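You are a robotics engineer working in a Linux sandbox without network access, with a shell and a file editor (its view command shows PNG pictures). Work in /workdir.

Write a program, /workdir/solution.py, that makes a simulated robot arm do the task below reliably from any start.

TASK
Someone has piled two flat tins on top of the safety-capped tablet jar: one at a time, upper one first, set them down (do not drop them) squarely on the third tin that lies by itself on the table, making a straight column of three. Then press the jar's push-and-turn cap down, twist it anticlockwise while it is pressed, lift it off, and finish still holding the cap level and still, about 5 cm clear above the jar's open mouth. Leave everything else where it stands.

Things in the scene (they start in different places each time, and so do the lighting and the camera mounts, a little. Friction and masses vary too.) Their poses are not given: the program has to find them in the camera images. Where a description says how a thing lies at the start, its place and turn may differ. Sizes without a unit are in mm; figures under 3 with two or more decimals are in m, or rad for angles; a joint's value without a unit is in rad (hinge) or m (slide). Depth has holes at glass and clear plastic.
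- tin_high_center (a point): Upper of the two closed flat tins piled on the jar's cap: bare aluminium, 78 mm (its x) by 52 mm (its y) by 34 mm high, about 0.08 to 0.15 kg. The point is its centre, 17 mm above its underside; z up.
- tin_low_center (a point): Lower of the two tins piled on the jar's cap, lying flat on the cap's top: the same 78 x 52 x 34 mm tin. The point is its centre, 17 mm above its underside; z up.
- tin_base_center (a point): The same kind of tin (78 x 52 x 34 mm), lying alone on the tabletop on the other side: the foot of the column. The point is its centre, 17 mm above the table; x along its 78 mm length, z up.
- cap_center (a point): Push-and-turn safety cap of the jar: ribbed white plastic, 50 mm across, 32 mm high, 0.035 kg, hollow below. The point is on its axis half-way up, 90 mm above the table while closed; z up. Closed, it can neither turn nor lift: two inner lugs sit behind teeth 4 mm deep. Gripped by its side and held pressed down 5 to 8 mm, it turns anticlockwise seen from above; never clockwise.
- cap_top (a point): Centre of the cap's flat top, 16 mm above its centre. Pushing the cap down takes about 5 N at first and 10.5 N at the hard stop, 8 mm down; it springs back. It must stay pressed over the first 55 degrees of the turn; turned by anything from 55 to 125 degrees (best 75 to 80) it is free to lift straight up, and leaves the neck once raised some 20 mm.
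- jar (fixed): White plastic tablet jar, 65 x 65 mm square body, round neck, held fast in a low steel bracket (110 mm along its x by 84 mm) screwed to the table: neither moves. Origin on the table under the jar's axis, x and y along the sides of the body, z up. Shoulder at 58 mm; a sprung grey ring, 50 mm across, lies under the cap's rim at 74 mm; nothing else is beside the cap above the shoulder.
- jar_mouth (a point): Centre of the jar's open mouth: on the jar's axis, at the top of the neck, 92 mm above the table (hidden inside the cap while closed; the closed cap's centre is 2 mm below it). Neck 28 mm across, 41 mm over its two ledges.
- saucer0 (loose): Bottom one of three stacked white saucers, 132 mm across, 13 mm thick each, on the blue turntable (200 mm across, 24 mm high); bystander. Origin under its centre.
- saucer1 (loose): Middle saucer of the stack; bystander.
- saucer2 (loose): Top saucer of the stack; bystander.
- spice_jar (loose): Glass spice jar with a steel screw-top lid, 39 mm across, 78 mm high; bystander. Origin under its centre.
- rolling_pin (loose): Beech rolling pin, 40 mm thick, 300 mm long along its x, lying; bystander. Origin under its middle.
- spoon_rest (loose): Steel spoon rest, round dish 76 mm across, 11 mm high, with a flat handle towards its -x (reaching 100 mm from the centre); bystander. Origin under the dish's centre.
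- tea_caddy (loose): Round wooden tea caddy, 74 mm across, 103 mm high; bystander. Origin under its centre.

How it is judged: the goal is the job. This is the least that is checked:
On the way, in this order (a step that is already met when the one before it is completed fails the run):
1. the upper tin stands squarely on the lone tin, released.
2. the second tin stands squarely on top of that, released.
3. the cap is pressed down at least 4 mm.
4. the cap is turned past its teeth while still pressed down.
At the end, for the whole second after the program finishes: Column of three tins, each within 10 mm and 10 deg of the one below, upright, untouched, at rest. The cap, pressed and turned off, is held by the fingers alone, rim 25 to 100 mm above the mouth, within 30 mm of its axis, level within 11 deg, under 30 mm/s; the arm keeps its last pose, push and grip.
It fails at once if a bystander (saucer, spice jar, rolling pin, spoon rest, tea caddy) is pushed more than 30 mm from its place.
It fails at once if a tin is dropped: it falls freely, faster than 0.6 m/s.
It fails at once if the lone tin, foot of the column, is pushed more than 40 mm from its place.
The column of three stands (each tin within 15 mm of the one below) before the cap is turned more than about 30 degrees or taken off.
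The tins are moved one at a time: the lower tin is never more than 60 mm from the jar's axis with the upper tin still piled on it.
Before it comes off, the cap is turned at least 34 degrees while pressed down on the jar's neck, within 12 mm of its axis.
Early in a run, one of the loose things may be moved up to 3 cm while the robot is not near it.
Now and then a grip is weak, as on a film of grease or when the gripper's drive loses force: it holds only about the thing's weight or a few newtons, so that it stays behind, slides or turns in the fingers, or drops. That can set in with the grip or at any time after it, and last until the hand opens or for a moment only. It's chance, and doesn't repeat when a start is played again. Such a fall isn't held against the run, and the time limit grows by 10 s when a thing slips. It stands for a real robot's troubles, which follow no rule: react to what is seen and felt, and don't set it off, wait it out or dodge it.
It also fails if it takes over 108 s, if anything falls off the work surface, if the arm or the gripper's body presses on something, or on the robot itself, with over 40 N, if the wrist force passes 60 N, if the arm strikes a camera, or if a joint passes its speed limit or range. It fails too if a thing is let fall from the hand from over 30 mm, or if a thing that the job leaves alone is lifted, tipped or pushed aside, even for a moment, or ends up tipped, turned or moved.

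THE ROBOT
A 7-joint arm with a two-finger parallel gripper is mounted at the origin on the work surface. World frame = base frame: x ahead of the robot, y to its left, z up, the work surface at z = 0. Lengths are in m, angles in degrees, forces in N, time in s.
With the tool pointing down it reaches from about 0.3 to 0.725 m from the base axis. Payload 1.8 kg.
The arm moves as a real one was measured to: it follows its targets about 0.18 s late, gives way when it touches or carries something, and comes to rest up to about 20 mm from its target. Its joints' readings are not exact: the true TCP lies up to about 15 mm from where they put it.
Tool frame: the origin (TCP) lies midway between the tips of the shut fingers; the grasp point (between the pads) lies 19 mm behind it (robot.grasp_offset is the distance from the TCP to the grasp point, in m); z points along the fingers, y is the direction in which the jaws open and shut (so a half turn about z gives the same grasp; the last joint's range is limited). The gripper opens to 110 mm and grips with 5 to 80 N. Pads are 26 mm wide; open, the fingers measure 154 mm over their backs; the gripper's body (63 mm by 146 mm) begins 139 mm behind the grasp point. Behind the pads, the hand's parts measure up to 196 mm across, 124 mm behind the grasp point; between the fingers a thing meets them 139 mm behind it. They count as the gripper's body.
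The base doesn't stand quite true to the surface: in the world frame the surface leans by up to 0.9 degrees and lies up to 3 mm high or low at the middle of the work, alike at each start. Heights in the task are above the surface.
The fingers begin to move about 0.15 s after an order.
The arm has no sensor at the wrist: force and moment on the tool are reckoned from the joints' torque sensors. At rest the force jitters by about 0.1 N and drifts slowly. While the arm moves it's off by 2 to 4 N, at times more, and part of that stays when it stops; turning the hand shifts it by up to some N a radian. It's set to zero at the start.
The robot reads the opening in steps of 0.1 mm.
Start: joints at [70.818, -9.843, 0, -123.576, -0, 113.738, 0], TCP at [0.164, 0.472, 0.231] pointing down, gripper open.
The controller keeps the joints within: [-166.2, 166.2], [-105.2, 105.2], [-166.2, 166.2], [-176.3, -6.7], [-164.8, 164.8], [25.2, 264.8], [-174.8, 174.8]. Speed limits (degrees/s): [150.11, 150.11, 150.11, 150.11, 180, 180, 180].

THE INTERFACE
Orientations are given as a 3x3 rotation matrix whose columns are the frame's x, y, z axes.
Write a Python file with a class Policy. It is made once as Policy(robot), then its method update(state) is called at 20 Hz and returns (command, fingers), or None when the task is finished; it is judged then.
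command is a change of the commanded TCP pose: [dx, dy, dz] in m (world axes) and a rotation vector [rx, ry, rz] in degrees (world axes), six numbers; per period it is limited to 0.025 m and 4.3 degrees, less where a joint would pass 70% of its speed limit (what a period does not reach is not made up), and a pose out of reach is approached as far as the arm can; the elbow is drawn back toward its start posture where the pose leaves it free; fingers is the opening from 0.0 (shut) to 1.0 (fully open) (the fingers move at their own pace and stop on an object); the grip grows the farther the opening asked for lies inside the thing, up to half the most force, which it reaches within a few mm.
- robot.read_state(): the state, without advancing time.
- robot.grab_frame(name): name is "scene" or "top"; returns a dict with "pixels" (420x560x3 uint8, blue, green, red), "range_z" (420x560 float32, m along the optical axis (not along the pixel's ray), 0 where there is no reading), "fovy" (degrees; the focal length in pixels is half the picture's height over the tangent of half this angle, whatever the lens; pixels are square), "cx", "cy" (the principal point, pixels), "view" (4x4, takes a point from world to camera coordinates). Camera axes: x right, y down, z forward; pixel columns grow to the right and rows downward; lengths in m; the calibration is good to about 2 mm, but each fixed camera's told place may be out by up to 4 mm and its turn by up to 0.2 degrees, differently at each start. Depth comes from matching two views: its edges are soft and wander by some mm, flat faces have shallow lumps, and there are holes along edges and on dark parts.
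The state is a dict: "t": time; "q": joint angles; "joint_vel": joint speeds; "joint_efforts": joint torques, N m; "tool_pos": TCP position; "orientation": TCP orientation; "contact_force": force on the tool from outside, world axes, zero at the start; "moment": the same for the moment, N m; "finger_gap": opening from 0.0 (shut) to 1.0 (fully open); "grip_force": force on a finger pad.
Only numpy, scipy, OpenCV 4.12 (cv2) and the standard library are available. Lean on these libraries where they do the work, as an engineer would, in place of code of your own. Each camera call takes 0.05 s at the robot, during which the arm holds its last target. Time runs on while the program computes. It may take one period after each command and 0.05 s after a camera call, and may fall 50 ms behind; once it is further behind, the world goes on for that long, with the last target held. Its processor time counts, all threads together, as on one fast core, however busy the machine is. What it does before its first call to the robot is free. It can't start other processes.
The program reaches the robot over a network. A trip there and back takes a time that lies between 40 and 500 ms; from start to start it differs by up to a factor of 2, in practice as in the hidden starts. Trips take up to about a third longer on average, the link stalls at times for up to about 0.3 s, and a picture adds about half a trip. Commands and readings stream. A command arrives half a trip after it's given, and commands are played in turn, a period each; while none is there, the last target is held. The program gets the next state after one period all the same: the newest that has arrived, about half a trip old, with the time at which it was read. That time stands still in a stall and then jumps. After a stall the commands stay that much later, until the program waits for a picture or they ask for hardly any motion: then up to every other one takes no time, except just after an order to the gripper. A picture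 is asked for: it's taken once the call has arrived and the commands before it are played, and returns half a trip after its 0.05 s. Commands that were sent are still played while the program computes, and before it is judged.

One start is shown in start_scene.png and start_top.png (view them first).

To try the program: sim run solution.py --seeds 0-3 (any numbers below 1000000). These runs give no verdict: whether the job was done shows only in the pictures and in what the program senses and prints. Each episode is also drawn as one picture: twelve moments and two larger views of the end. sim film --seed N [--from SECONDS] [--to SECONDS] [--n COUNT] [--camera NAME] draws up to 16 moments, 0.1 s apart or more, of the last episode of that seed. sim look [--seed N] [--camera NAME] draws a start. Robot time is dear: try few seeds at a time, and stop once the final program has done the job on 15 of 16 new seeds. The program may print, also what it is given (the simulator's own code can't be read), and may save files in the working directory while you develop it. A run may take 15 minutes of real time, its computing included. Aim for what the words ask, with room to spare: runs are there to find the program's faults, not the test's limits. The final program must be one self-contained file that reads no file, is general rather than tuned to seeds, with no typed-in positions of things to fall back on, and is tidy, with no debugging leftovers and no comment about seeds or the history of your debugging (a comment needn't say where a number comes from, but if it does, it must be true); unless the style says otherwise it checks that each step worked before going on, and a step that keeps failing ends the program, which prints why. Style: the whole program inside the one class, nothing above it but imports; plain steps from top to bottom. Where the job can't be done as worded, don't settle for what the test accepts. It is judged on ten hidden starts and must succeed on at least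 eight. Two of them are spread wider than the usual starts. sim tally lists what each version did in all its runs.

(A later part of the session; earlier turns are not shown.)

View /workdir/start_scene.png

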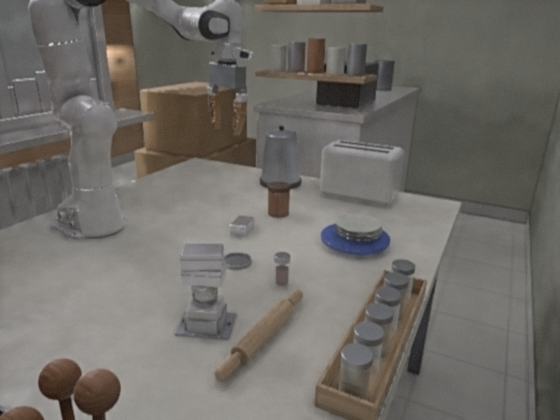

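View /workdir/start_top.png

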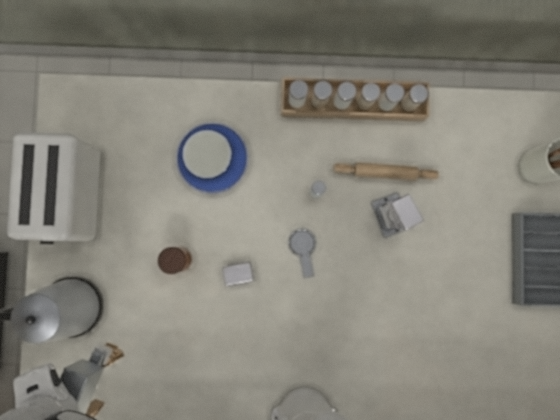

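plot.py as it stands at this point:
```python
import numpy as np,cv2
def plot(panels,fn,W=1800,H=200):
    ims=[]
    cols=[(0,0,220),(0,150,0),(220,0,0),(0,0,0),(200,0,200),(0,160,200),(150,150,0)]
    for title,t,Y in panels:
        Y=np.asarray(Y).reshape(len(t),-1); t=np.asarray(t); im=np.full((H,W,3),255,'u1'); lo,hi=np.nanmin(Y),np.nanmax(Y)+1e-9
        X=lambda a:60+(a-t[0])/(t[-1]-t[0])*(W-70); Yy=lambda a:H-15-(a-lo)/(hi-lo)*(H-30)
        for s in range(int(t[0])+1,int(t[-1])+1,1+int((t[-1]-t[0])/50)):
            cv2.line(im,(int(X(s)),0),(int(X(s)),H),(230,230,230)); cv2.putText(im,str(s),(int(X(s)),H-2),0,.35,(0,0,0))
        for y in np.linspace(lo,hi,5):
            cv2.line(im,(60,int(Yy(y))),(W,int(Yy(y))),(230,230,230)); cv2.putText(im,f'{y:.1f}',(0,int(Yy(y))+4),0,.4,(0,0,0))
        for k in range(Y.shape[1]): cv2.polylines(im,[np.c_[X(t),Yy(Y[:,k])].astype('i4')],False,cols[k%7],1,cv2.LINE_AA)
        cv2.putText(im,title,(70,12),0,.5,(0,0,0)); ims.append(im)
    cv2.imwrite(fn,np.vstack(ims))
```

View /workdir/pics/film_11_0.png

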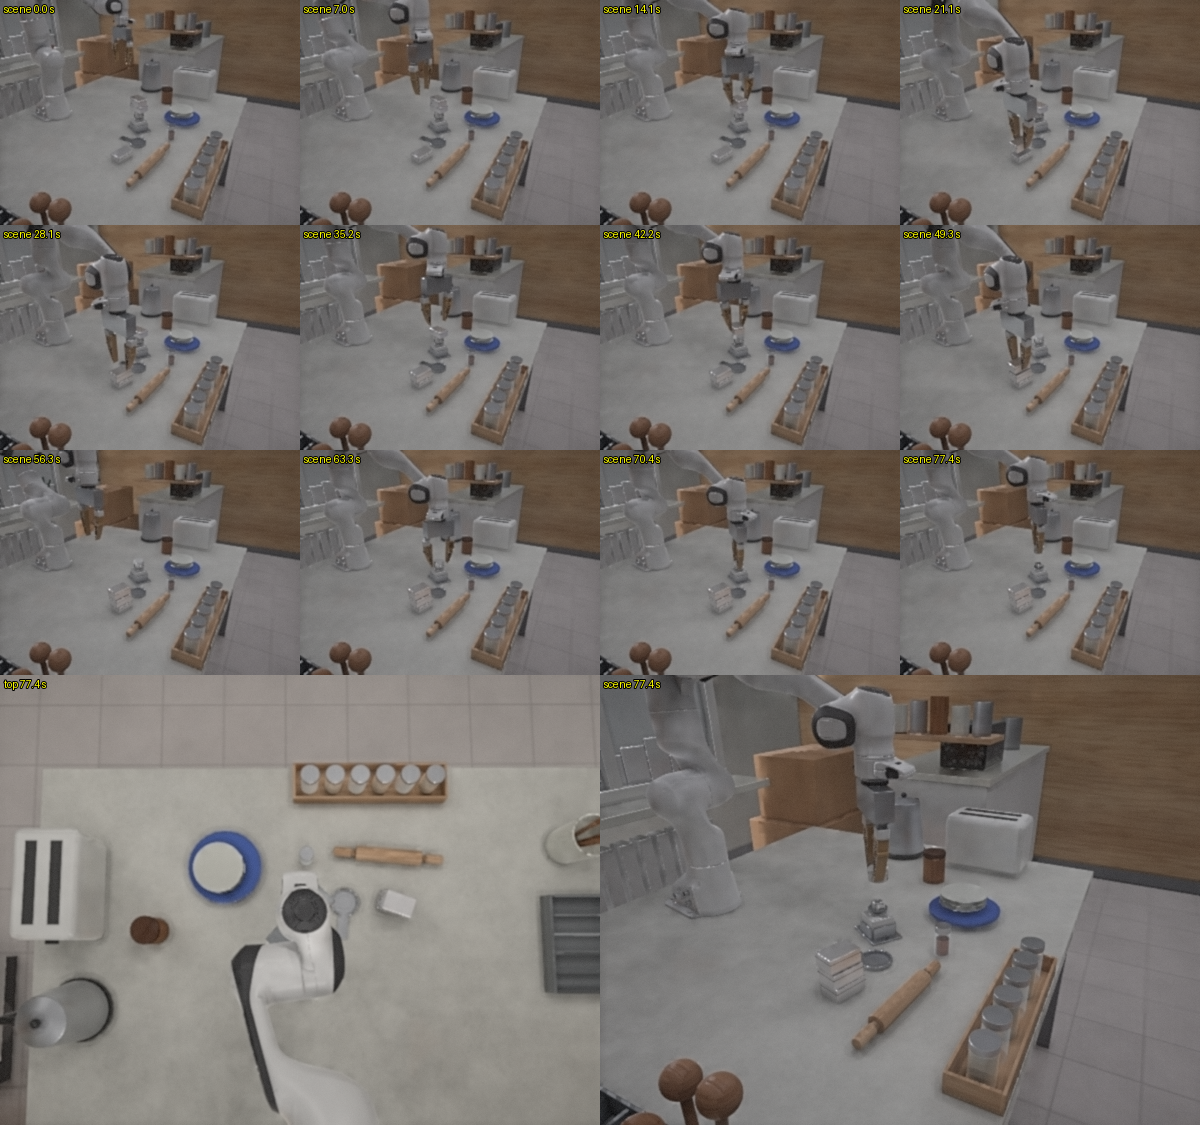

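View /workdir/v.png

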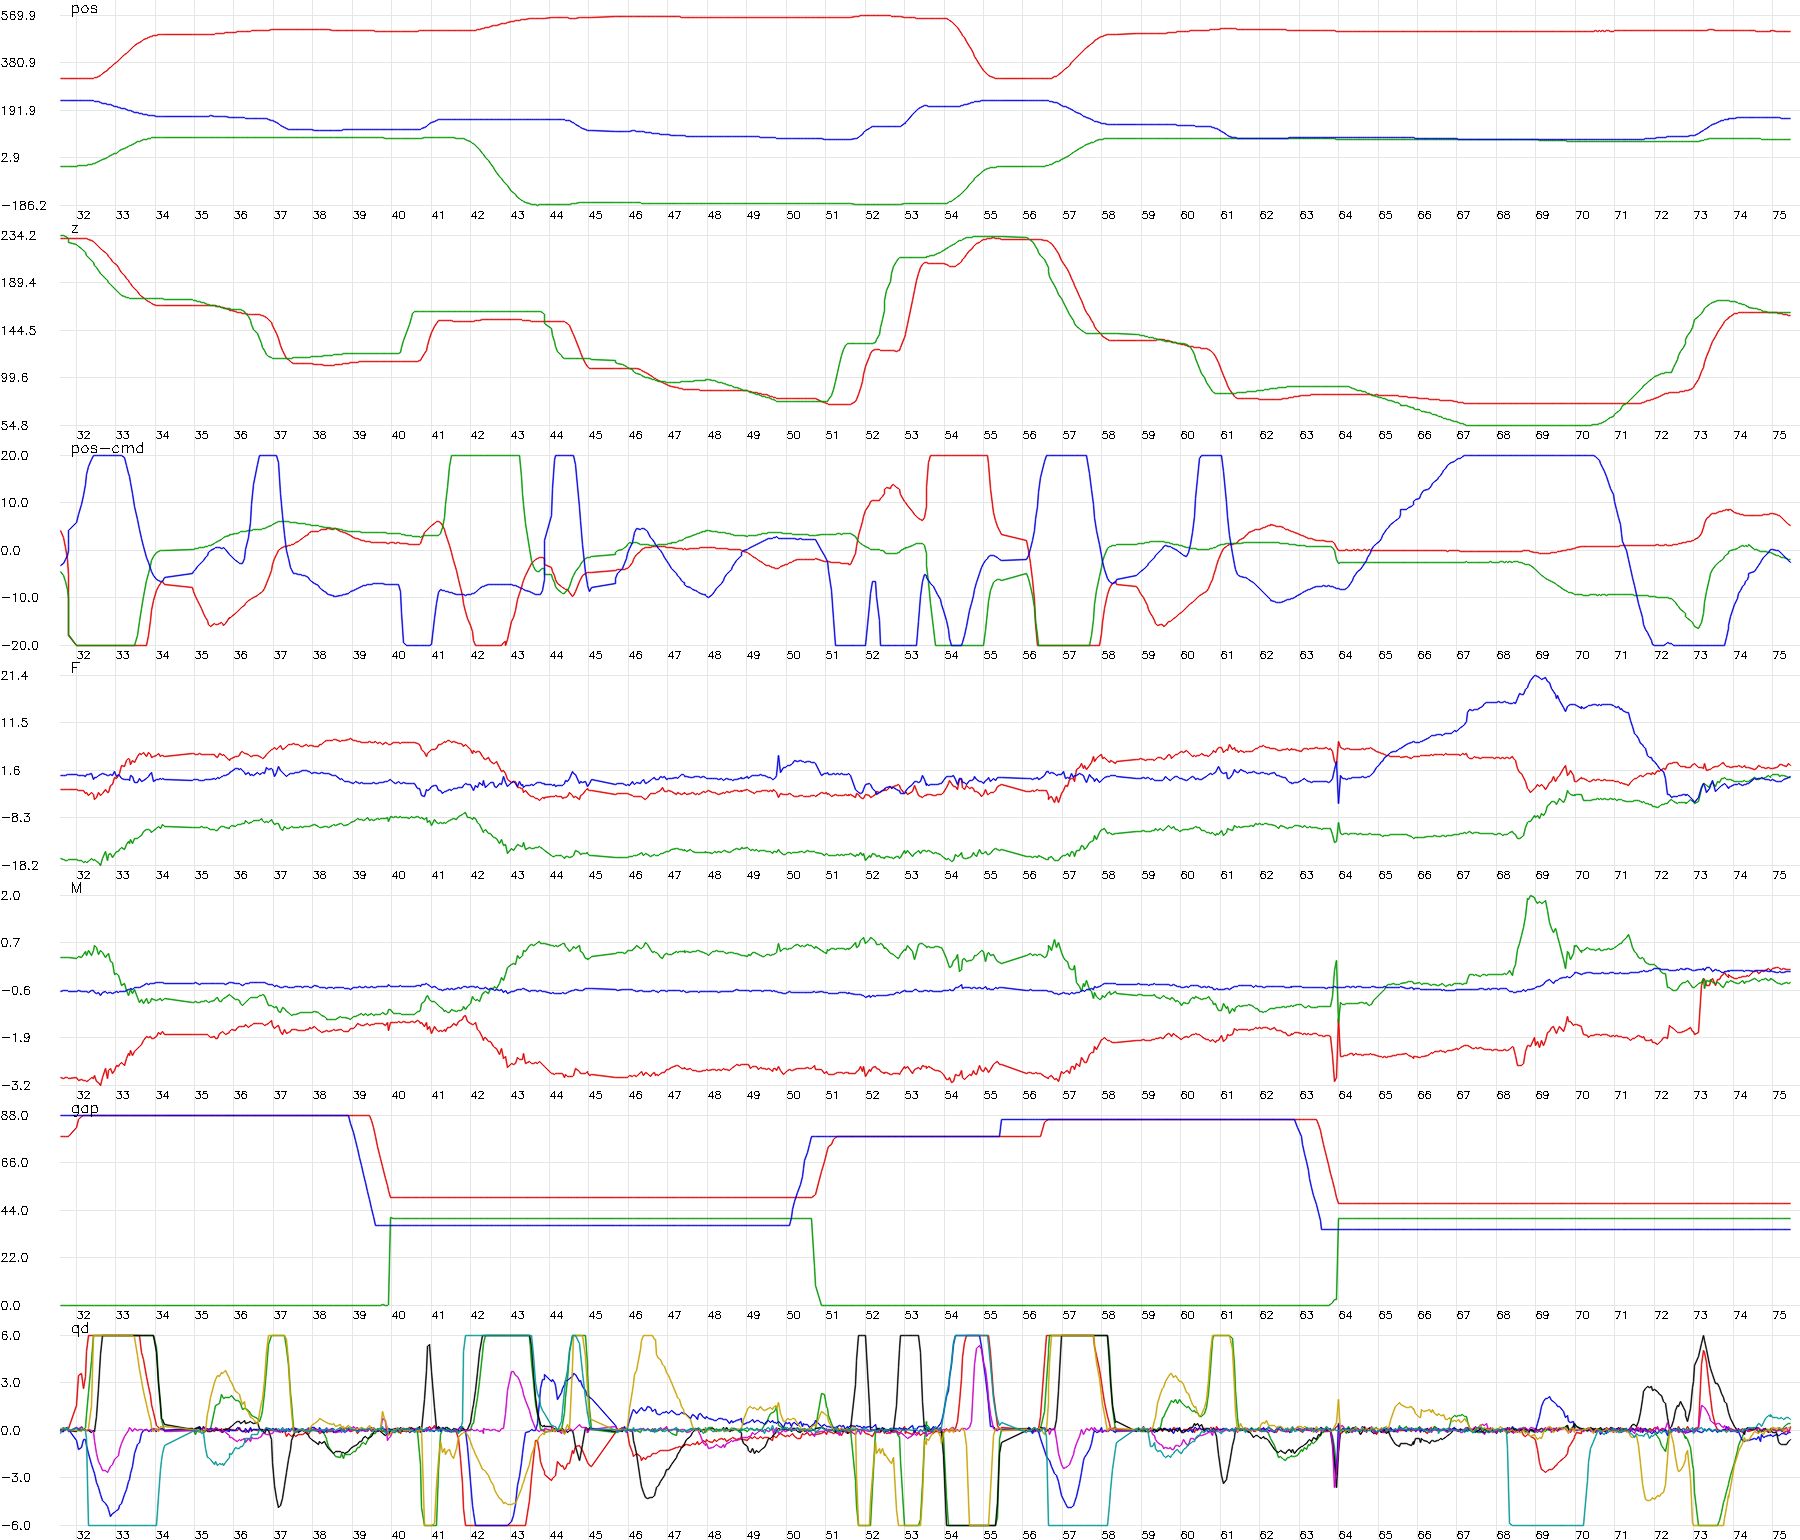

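```bash
cd /workdir; cat > kin.py <<'E'
import numpy as np
from scipy.spatial.transform import Rotation as Rot
DH=[(0,.333,0),(0,0,-90),(0,.316,90),(.0825,0,90),(-.0825,.384,-90),(0,0,90),(.088,0,90)]
def frames(q):
    p=np.zeros(3);R=np.eye(3);o=[];z=[]
    for (a,d,al),t in zip(DH,q):
        p=p+R[:,0]*a; R=R@Rot.from_euler('XZ',[al,t],degrees=True).as_matrix(); p=p+R[:,2]*d; o.append(p); z.append(R[:,2])
    return np.array(o),np.array(z),R
def jac(q,tcp):
    o,z,_=frames(q); return np.r_[np.cross(z,tcp-o).T*np.pi/180,z.T]
E
cat > z6.py <<'E'
from kin import *; import pickle,glob; from plot import plot
P=[]
for p in sorted(glob.glob('data/r_*'))[:3]:
    log,pics=pickle.load(open(p,'rb')); log=[l for l in log if l[1] is not None]
    c=np.array([.164,.472,.231]); R=Rot.from_euler('xz',[180,70.818],degrees=True); C=[]
    for l in log:
        c=c+l[1][0][:3]; R=Rot.from_rotvec(l[1][0][3:],degrees=True)*R; C.append((c,R))
    for i in(0,500,1000):
        st=log[i][0]; o,z,Rr=frames(st['q']); print(((st['tool_pos']-o[-1])@Rr).round(4),(Rr.T@st['orientation']).round(3).ravel())
    t=np.array([l[0]['t'] for l in log]); E=[]
    for i,l in enumerate(log):
        st=l[0]; c,R=C[max(0,i-11)]; e=np.r_[c-st['tool_pos'],(R*Rot.from_matrix(st['orientation']).inv()).as_rotvec(degrees=True)]
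        J=jac(st['q'],st['tool_pos'])[:,[0,1,3,4,5,6]]; d=np.linalg.solve(J,e)
        E.append(d if abs(st['joint_vel']).max()<6 or not E else E[-1])
    E=np.clip(E,-2,2); V=np.array([l[0]['joint_vel'] for l in log])
    P+=[('e 2 4 6',t,E[:,[1,2,4]]),('v 2 4 6',t,np.clip(V[:,[1,3,5]],-2,2)),('e 1 5 7',t,E[:,[0,3,5]])]
plot(P,'v.png',H=200)
E
python3 z6.py
```

View /workdir/v.png

```text
[ 0.     -0.      0.3483] [ 1. -0.  0. -0.  1. -0. -0.  0.  1.]
[-0.      0.      0.3483] [ 1. -0. -0.  0.  1. -0.  0. -0.  1.]
[-0.     -0.      0.3483] [ 1. -0. -0.  0.  1.  0.  0.  0.  1.]
[-0.     -0.      0.3483] [ 1. -0. -0.  0.  1. -0.  0.  0.  1.]
[ 0.     -0.      0.3483] [ 1.  0.  0. -0.  1. -0. -0. -0.  1.]
[ 0.     -0.      0.3483] [ 1.  0.  0. -0.  1. -0. -0.  0.  1.]
[-0.     -0.      0.3483] [ 1.  0. -0. -0.  1. -0.  0.  0.  1.]
[ 0.     -0.      0.3483] [ 1.  0.  0.  0.  1. -0. -0.  0.  1.]
[-0.     -0.      0.3483] [ 1.  0. -0. -0.  1. -0.  0.  0.  1.]
```

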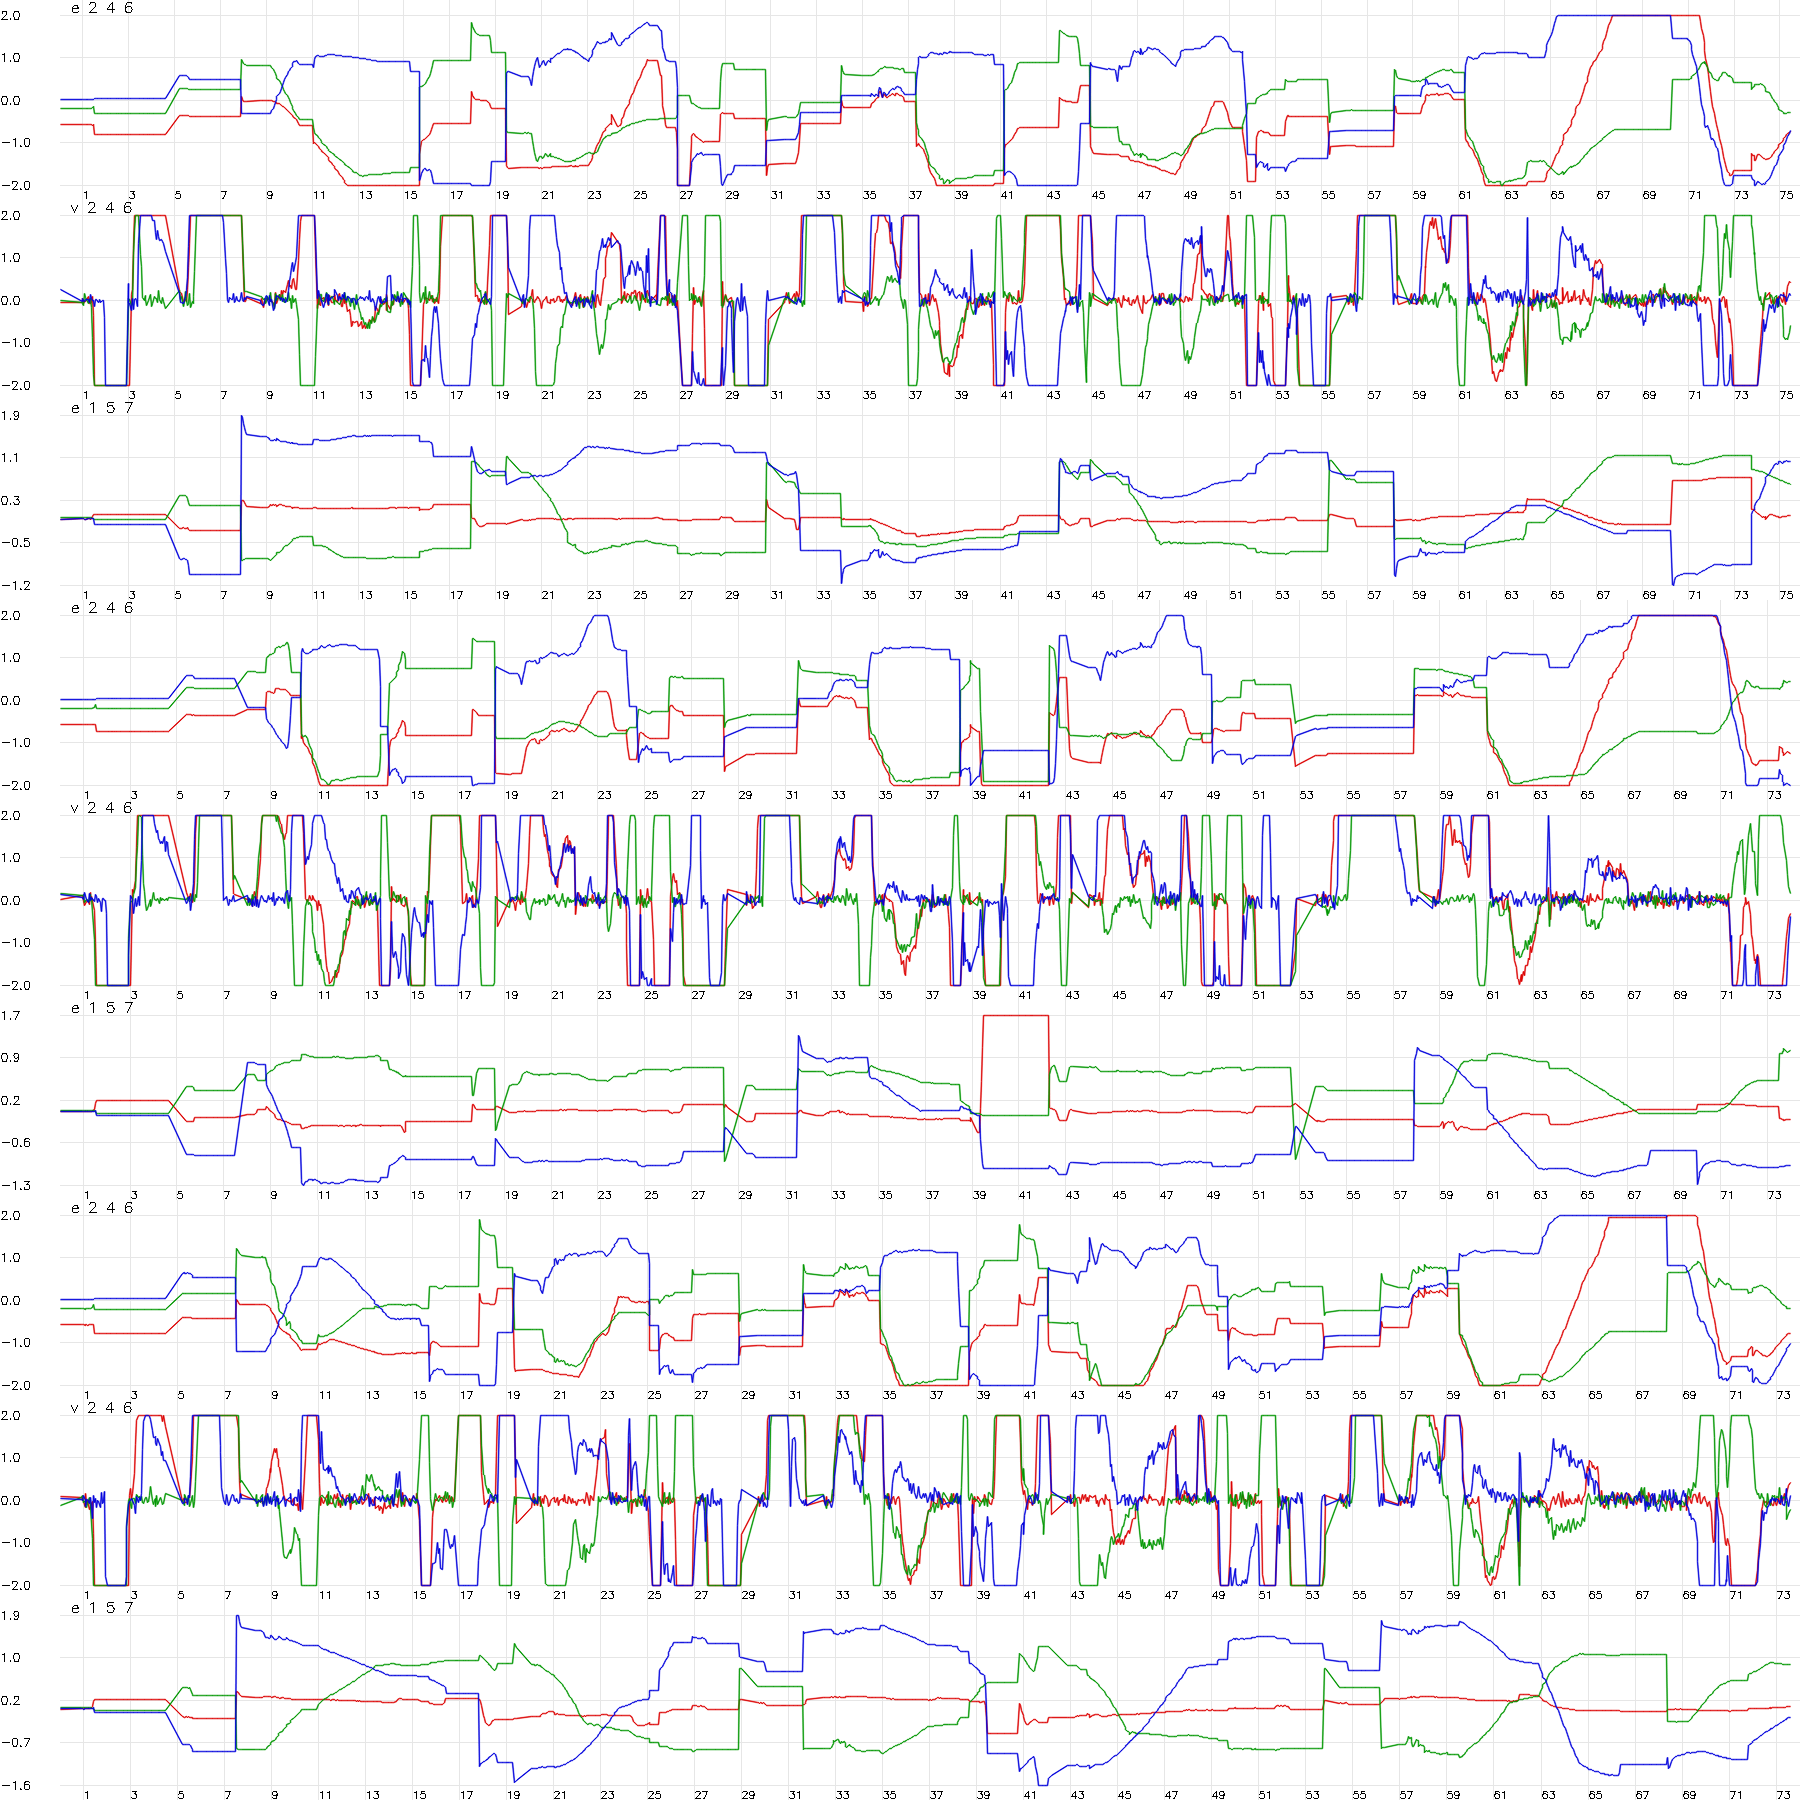

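```bash
cd /workdir; cat > z7.py <<'E'
from kin import *; import pickle,glob; from plot import plot
from scipy.optimize import least_squares
np.set_printoptions(precision=2,suppress=True,linewidth=150)
D=[]
for p in sorted(glob.glob('data/r_*'))[:3]:
    log,pics=pickle.load(open(p,'rb')); log=[l for l in log if l[1] is not None]
    c=np.array([.164,.472,.231]); R=Rot.from_euler('xz',[180,70.818],degrees=True); C=[]
    for l in log:
        c=c+l[1][0][:3]; R=Rot.from_rotvec(l[1][0][3:],degrees=True)*R; C.append((c,R))
    t=np.array([l[0]['t'] for l in log]); V=np.array([l[0]['joint_vel'] for l in log]); Q=np.array([l[0]['q'] for l in log])
    d=[]
    for i,l in enumerate(log):
        st=l[0]; c,R=C[max(0,i-11)]; e=np.r_[c-st['tool_pos'],(R*Rot.from_matrix(st['orientation']).inv()).as_rotvec(degrees=True)]
        J=jac(st['q'],st['tool_pos']); dq=np.linalg.pinv(J)@e
        o,z,_=frames(st['q']); Jf=np.r_[np.cross(z,o[-1]+z[-1]*.107-o).T,z.T]
        slow=abs(V[max(0,i-3):i+12][:,[1,3,5]]).max()<4
        d.append((t[i],np.radians(dq),Jf,V[i],slow,np.r_[np.cross(z,st['tool_pos']-o).T,z.T]))
    D.append(d)
Kq=np.diag([40,30,50,25,35,25,10.]); P=[]
for d in D[:2]:
    t=np.array([x[0] for x in d]); V=np.array([x[3] for x in d])
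    for Kx in([400]*3+[15]*3,[750]*3+[15]*3):
        T=[]
        for x in d: T.append((Kq+x[2].T@np.diag(Kx)@x[2])@x[1] if x[4] or not T else T[-1])
        T=np.clip(T,-5,5); P+=[(f'tau246 {Kx[0]}',t,T[:,[1,3,5]])]
    P+=[('v',t,np.clip(V[:,[1,3,5]],-2,2)),('tau 1357',t,T[:,[0,2,4,6]])]
plot(P,'v.png',H=220)
E
python3 z7.py
```

View /workdir/v.png

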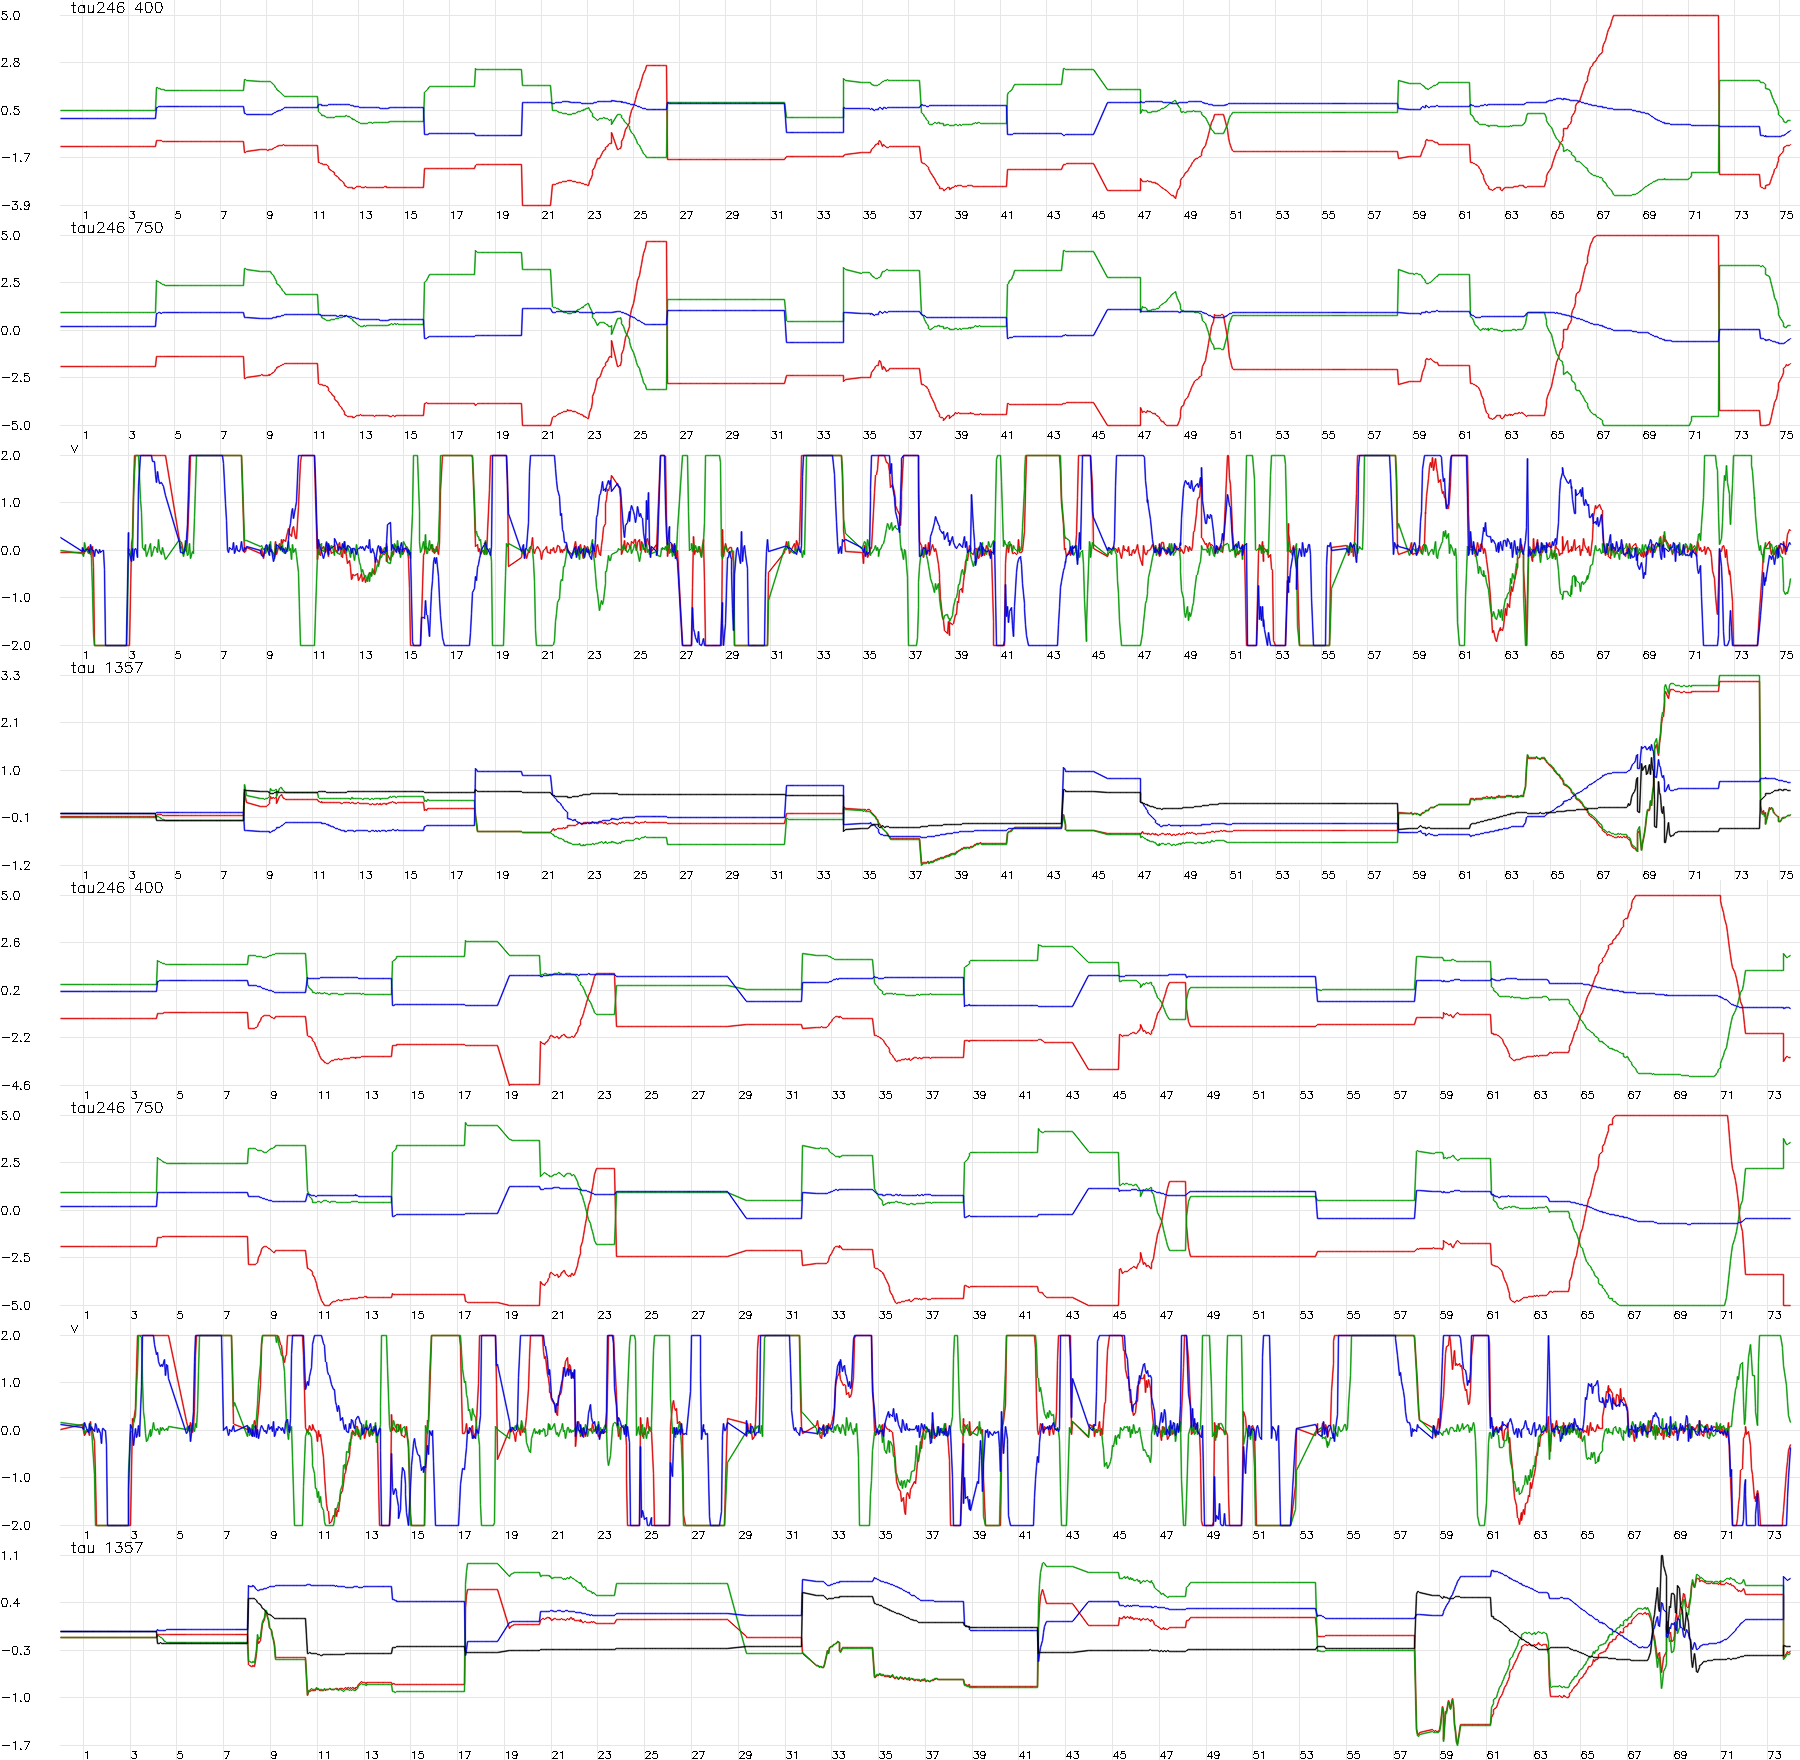

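```bash
cd /workdir; cat > z8.py <<'E'
from kin import *; import pickle,glob
np.set_printoptions(precision=2,suppress=True,linewidth=150)
S=[]
for n,p in enumerate(sorted(glob.glob('data/r_*'))[:3]):
    log,pics=pickle.load(open(p,'rb')); log=[l for l in log if l[1] is not None]
    c=np.array([.164,.472,.231]); R=Rot.from_euler('xz',[180,70.818],degrees=True); C=[]
    for l in log:
        c=c+l[1][0][:3]; R=Rot.from_rotvec(l[1][0][3:],degrees=True)*R; C.append((c,R))
    t=np.array([l[0]['t'] for l in log]); V=np.array([l[0]['joint_vel'] for l in log])
    for i,l in enumerate(log):
        st=l[0]
        if i<20 or t[i]>62 or 22<t[i]<27 or 46<t[i]<52 or st['grip_force']>1: continue
        if abs(V[i-2:i+6][:,[1,3,5]]).max()>3: continue
        c,R=C[i-11] if np.linalg.norm(C[i-11][0]-C[i-16][0])<.004 else (None,None)
        if c is None: continue
        e=np.r_[c-st['tool_pos'],(R*Rot.from_matrix(st['orientation']).inv()).as_rotvec(degrees=True)]
        J=jac(st['q'],st['tool_pos']); dq=np.radians(np.linalg.pinv(J)@e)
        o,z,_=frames(st['q']); Jf=np.r_[np.cross(z,o[-1]+z[-1]*.107-o).T,z.T]
        v=V[i-2:i+3].mean(0); S.append((n,dq,Jf,np.sign(v)*(abs(v)>.35)))
print(len(S))
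Kq=np.diag([40,30,50,25,35,25,10.])
for kx in(200,300,400,550,750):
  for kr in(15,):
    print(kx,kr)
    T=np.array([(Kq+x[2].T@np.diag([kx]*3+[kr]*3)@x[2])@x[1] for x in S]); sg=np.array([x[3] for x in S]); G=np.array([x[2][2] for x in S])
    for j in range(7):
        k=sg[:,j]!=0; A=np.c_[sg[k,j],G[k,j] if j in(1,3) else np.ones(k.sum())]; w=np.linalg.lstsq(A,T[k,j],rcond=None)[0]; print('  ',j+1,k.sum(),(sg[k,j]>0).sum(),w,np.std(A@w-T[k,j]).round(2))
E
python3 z8.py
```

```text
669
200 15
   1 469 289 [ 0.09 -0.12] 0.15
   2 244 97 [0.71 3.02] 0.25
   3 472 171 [-0.11 -0.16] 0.11
   4 232 41 [0.7  1.06] 0.09
   5 100 74 [ 0.42 -0.02] 0.27
   6 163 150 [ 0.72 -0.03] 0.14
   7 160 89 [0.39 0.11] 0.06
300 15
   1 469 289 [ 0.16 -0.11] 0.16
   2 244 97 [0.79 3.65] 0.27
   3 472 171 [-0.17 -0.15] 0.12
   4 232 41 [0.84 1.57] 0.09
   5 100 74 [ 0.42 -0.02] 0.27
   6 163 150 [0.72 0.  ] 0.1
   7 160 89 [0.39 0.11] 0.06
400 15
   1 469 289 [ 0.22 -0.11] 0.17
   2 244 97 [0.87 4.29] 0.29
   3 472 171 [-0.23 -0.13] 0.15
   4 232 41 [0.97 2.07] 0.09
   5 100 74 [ 0.42 -0.02] 0.28
   6 163 150 [0.72 0.03] 0.08
   7 160 89 [0.39 0.11] 0.06
550 15
   1 469 289 [ 0.32 -0.09] 0.2
   2 244 97 [0.99 5.24] 0.32
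   3 472 171 [-0.32 -0.12] 0.2
   4 232 41 [1.17 2.82] 0.1
   5 100 74 [ 0.41 -0.02] 0.28
   6 163 150 [0.72 0.07] 0.07
   7 160 89 [0.39 0.11] 0.06
750 15
   1 469 289 [ 0.46 -0.07] 0.25
   2 244 97 [1.15 6.52] 0.37
   3 472 171 [-0.44 -0.09] 0.27
   4 232 41 [1.44 3.83] 0.12
   5 100 74 [ 0.41 -0.03] 0.29
   6 163 150 [0.71 0.13] 0.13
   7 160 89 [0.39 0.11] 0.06
```

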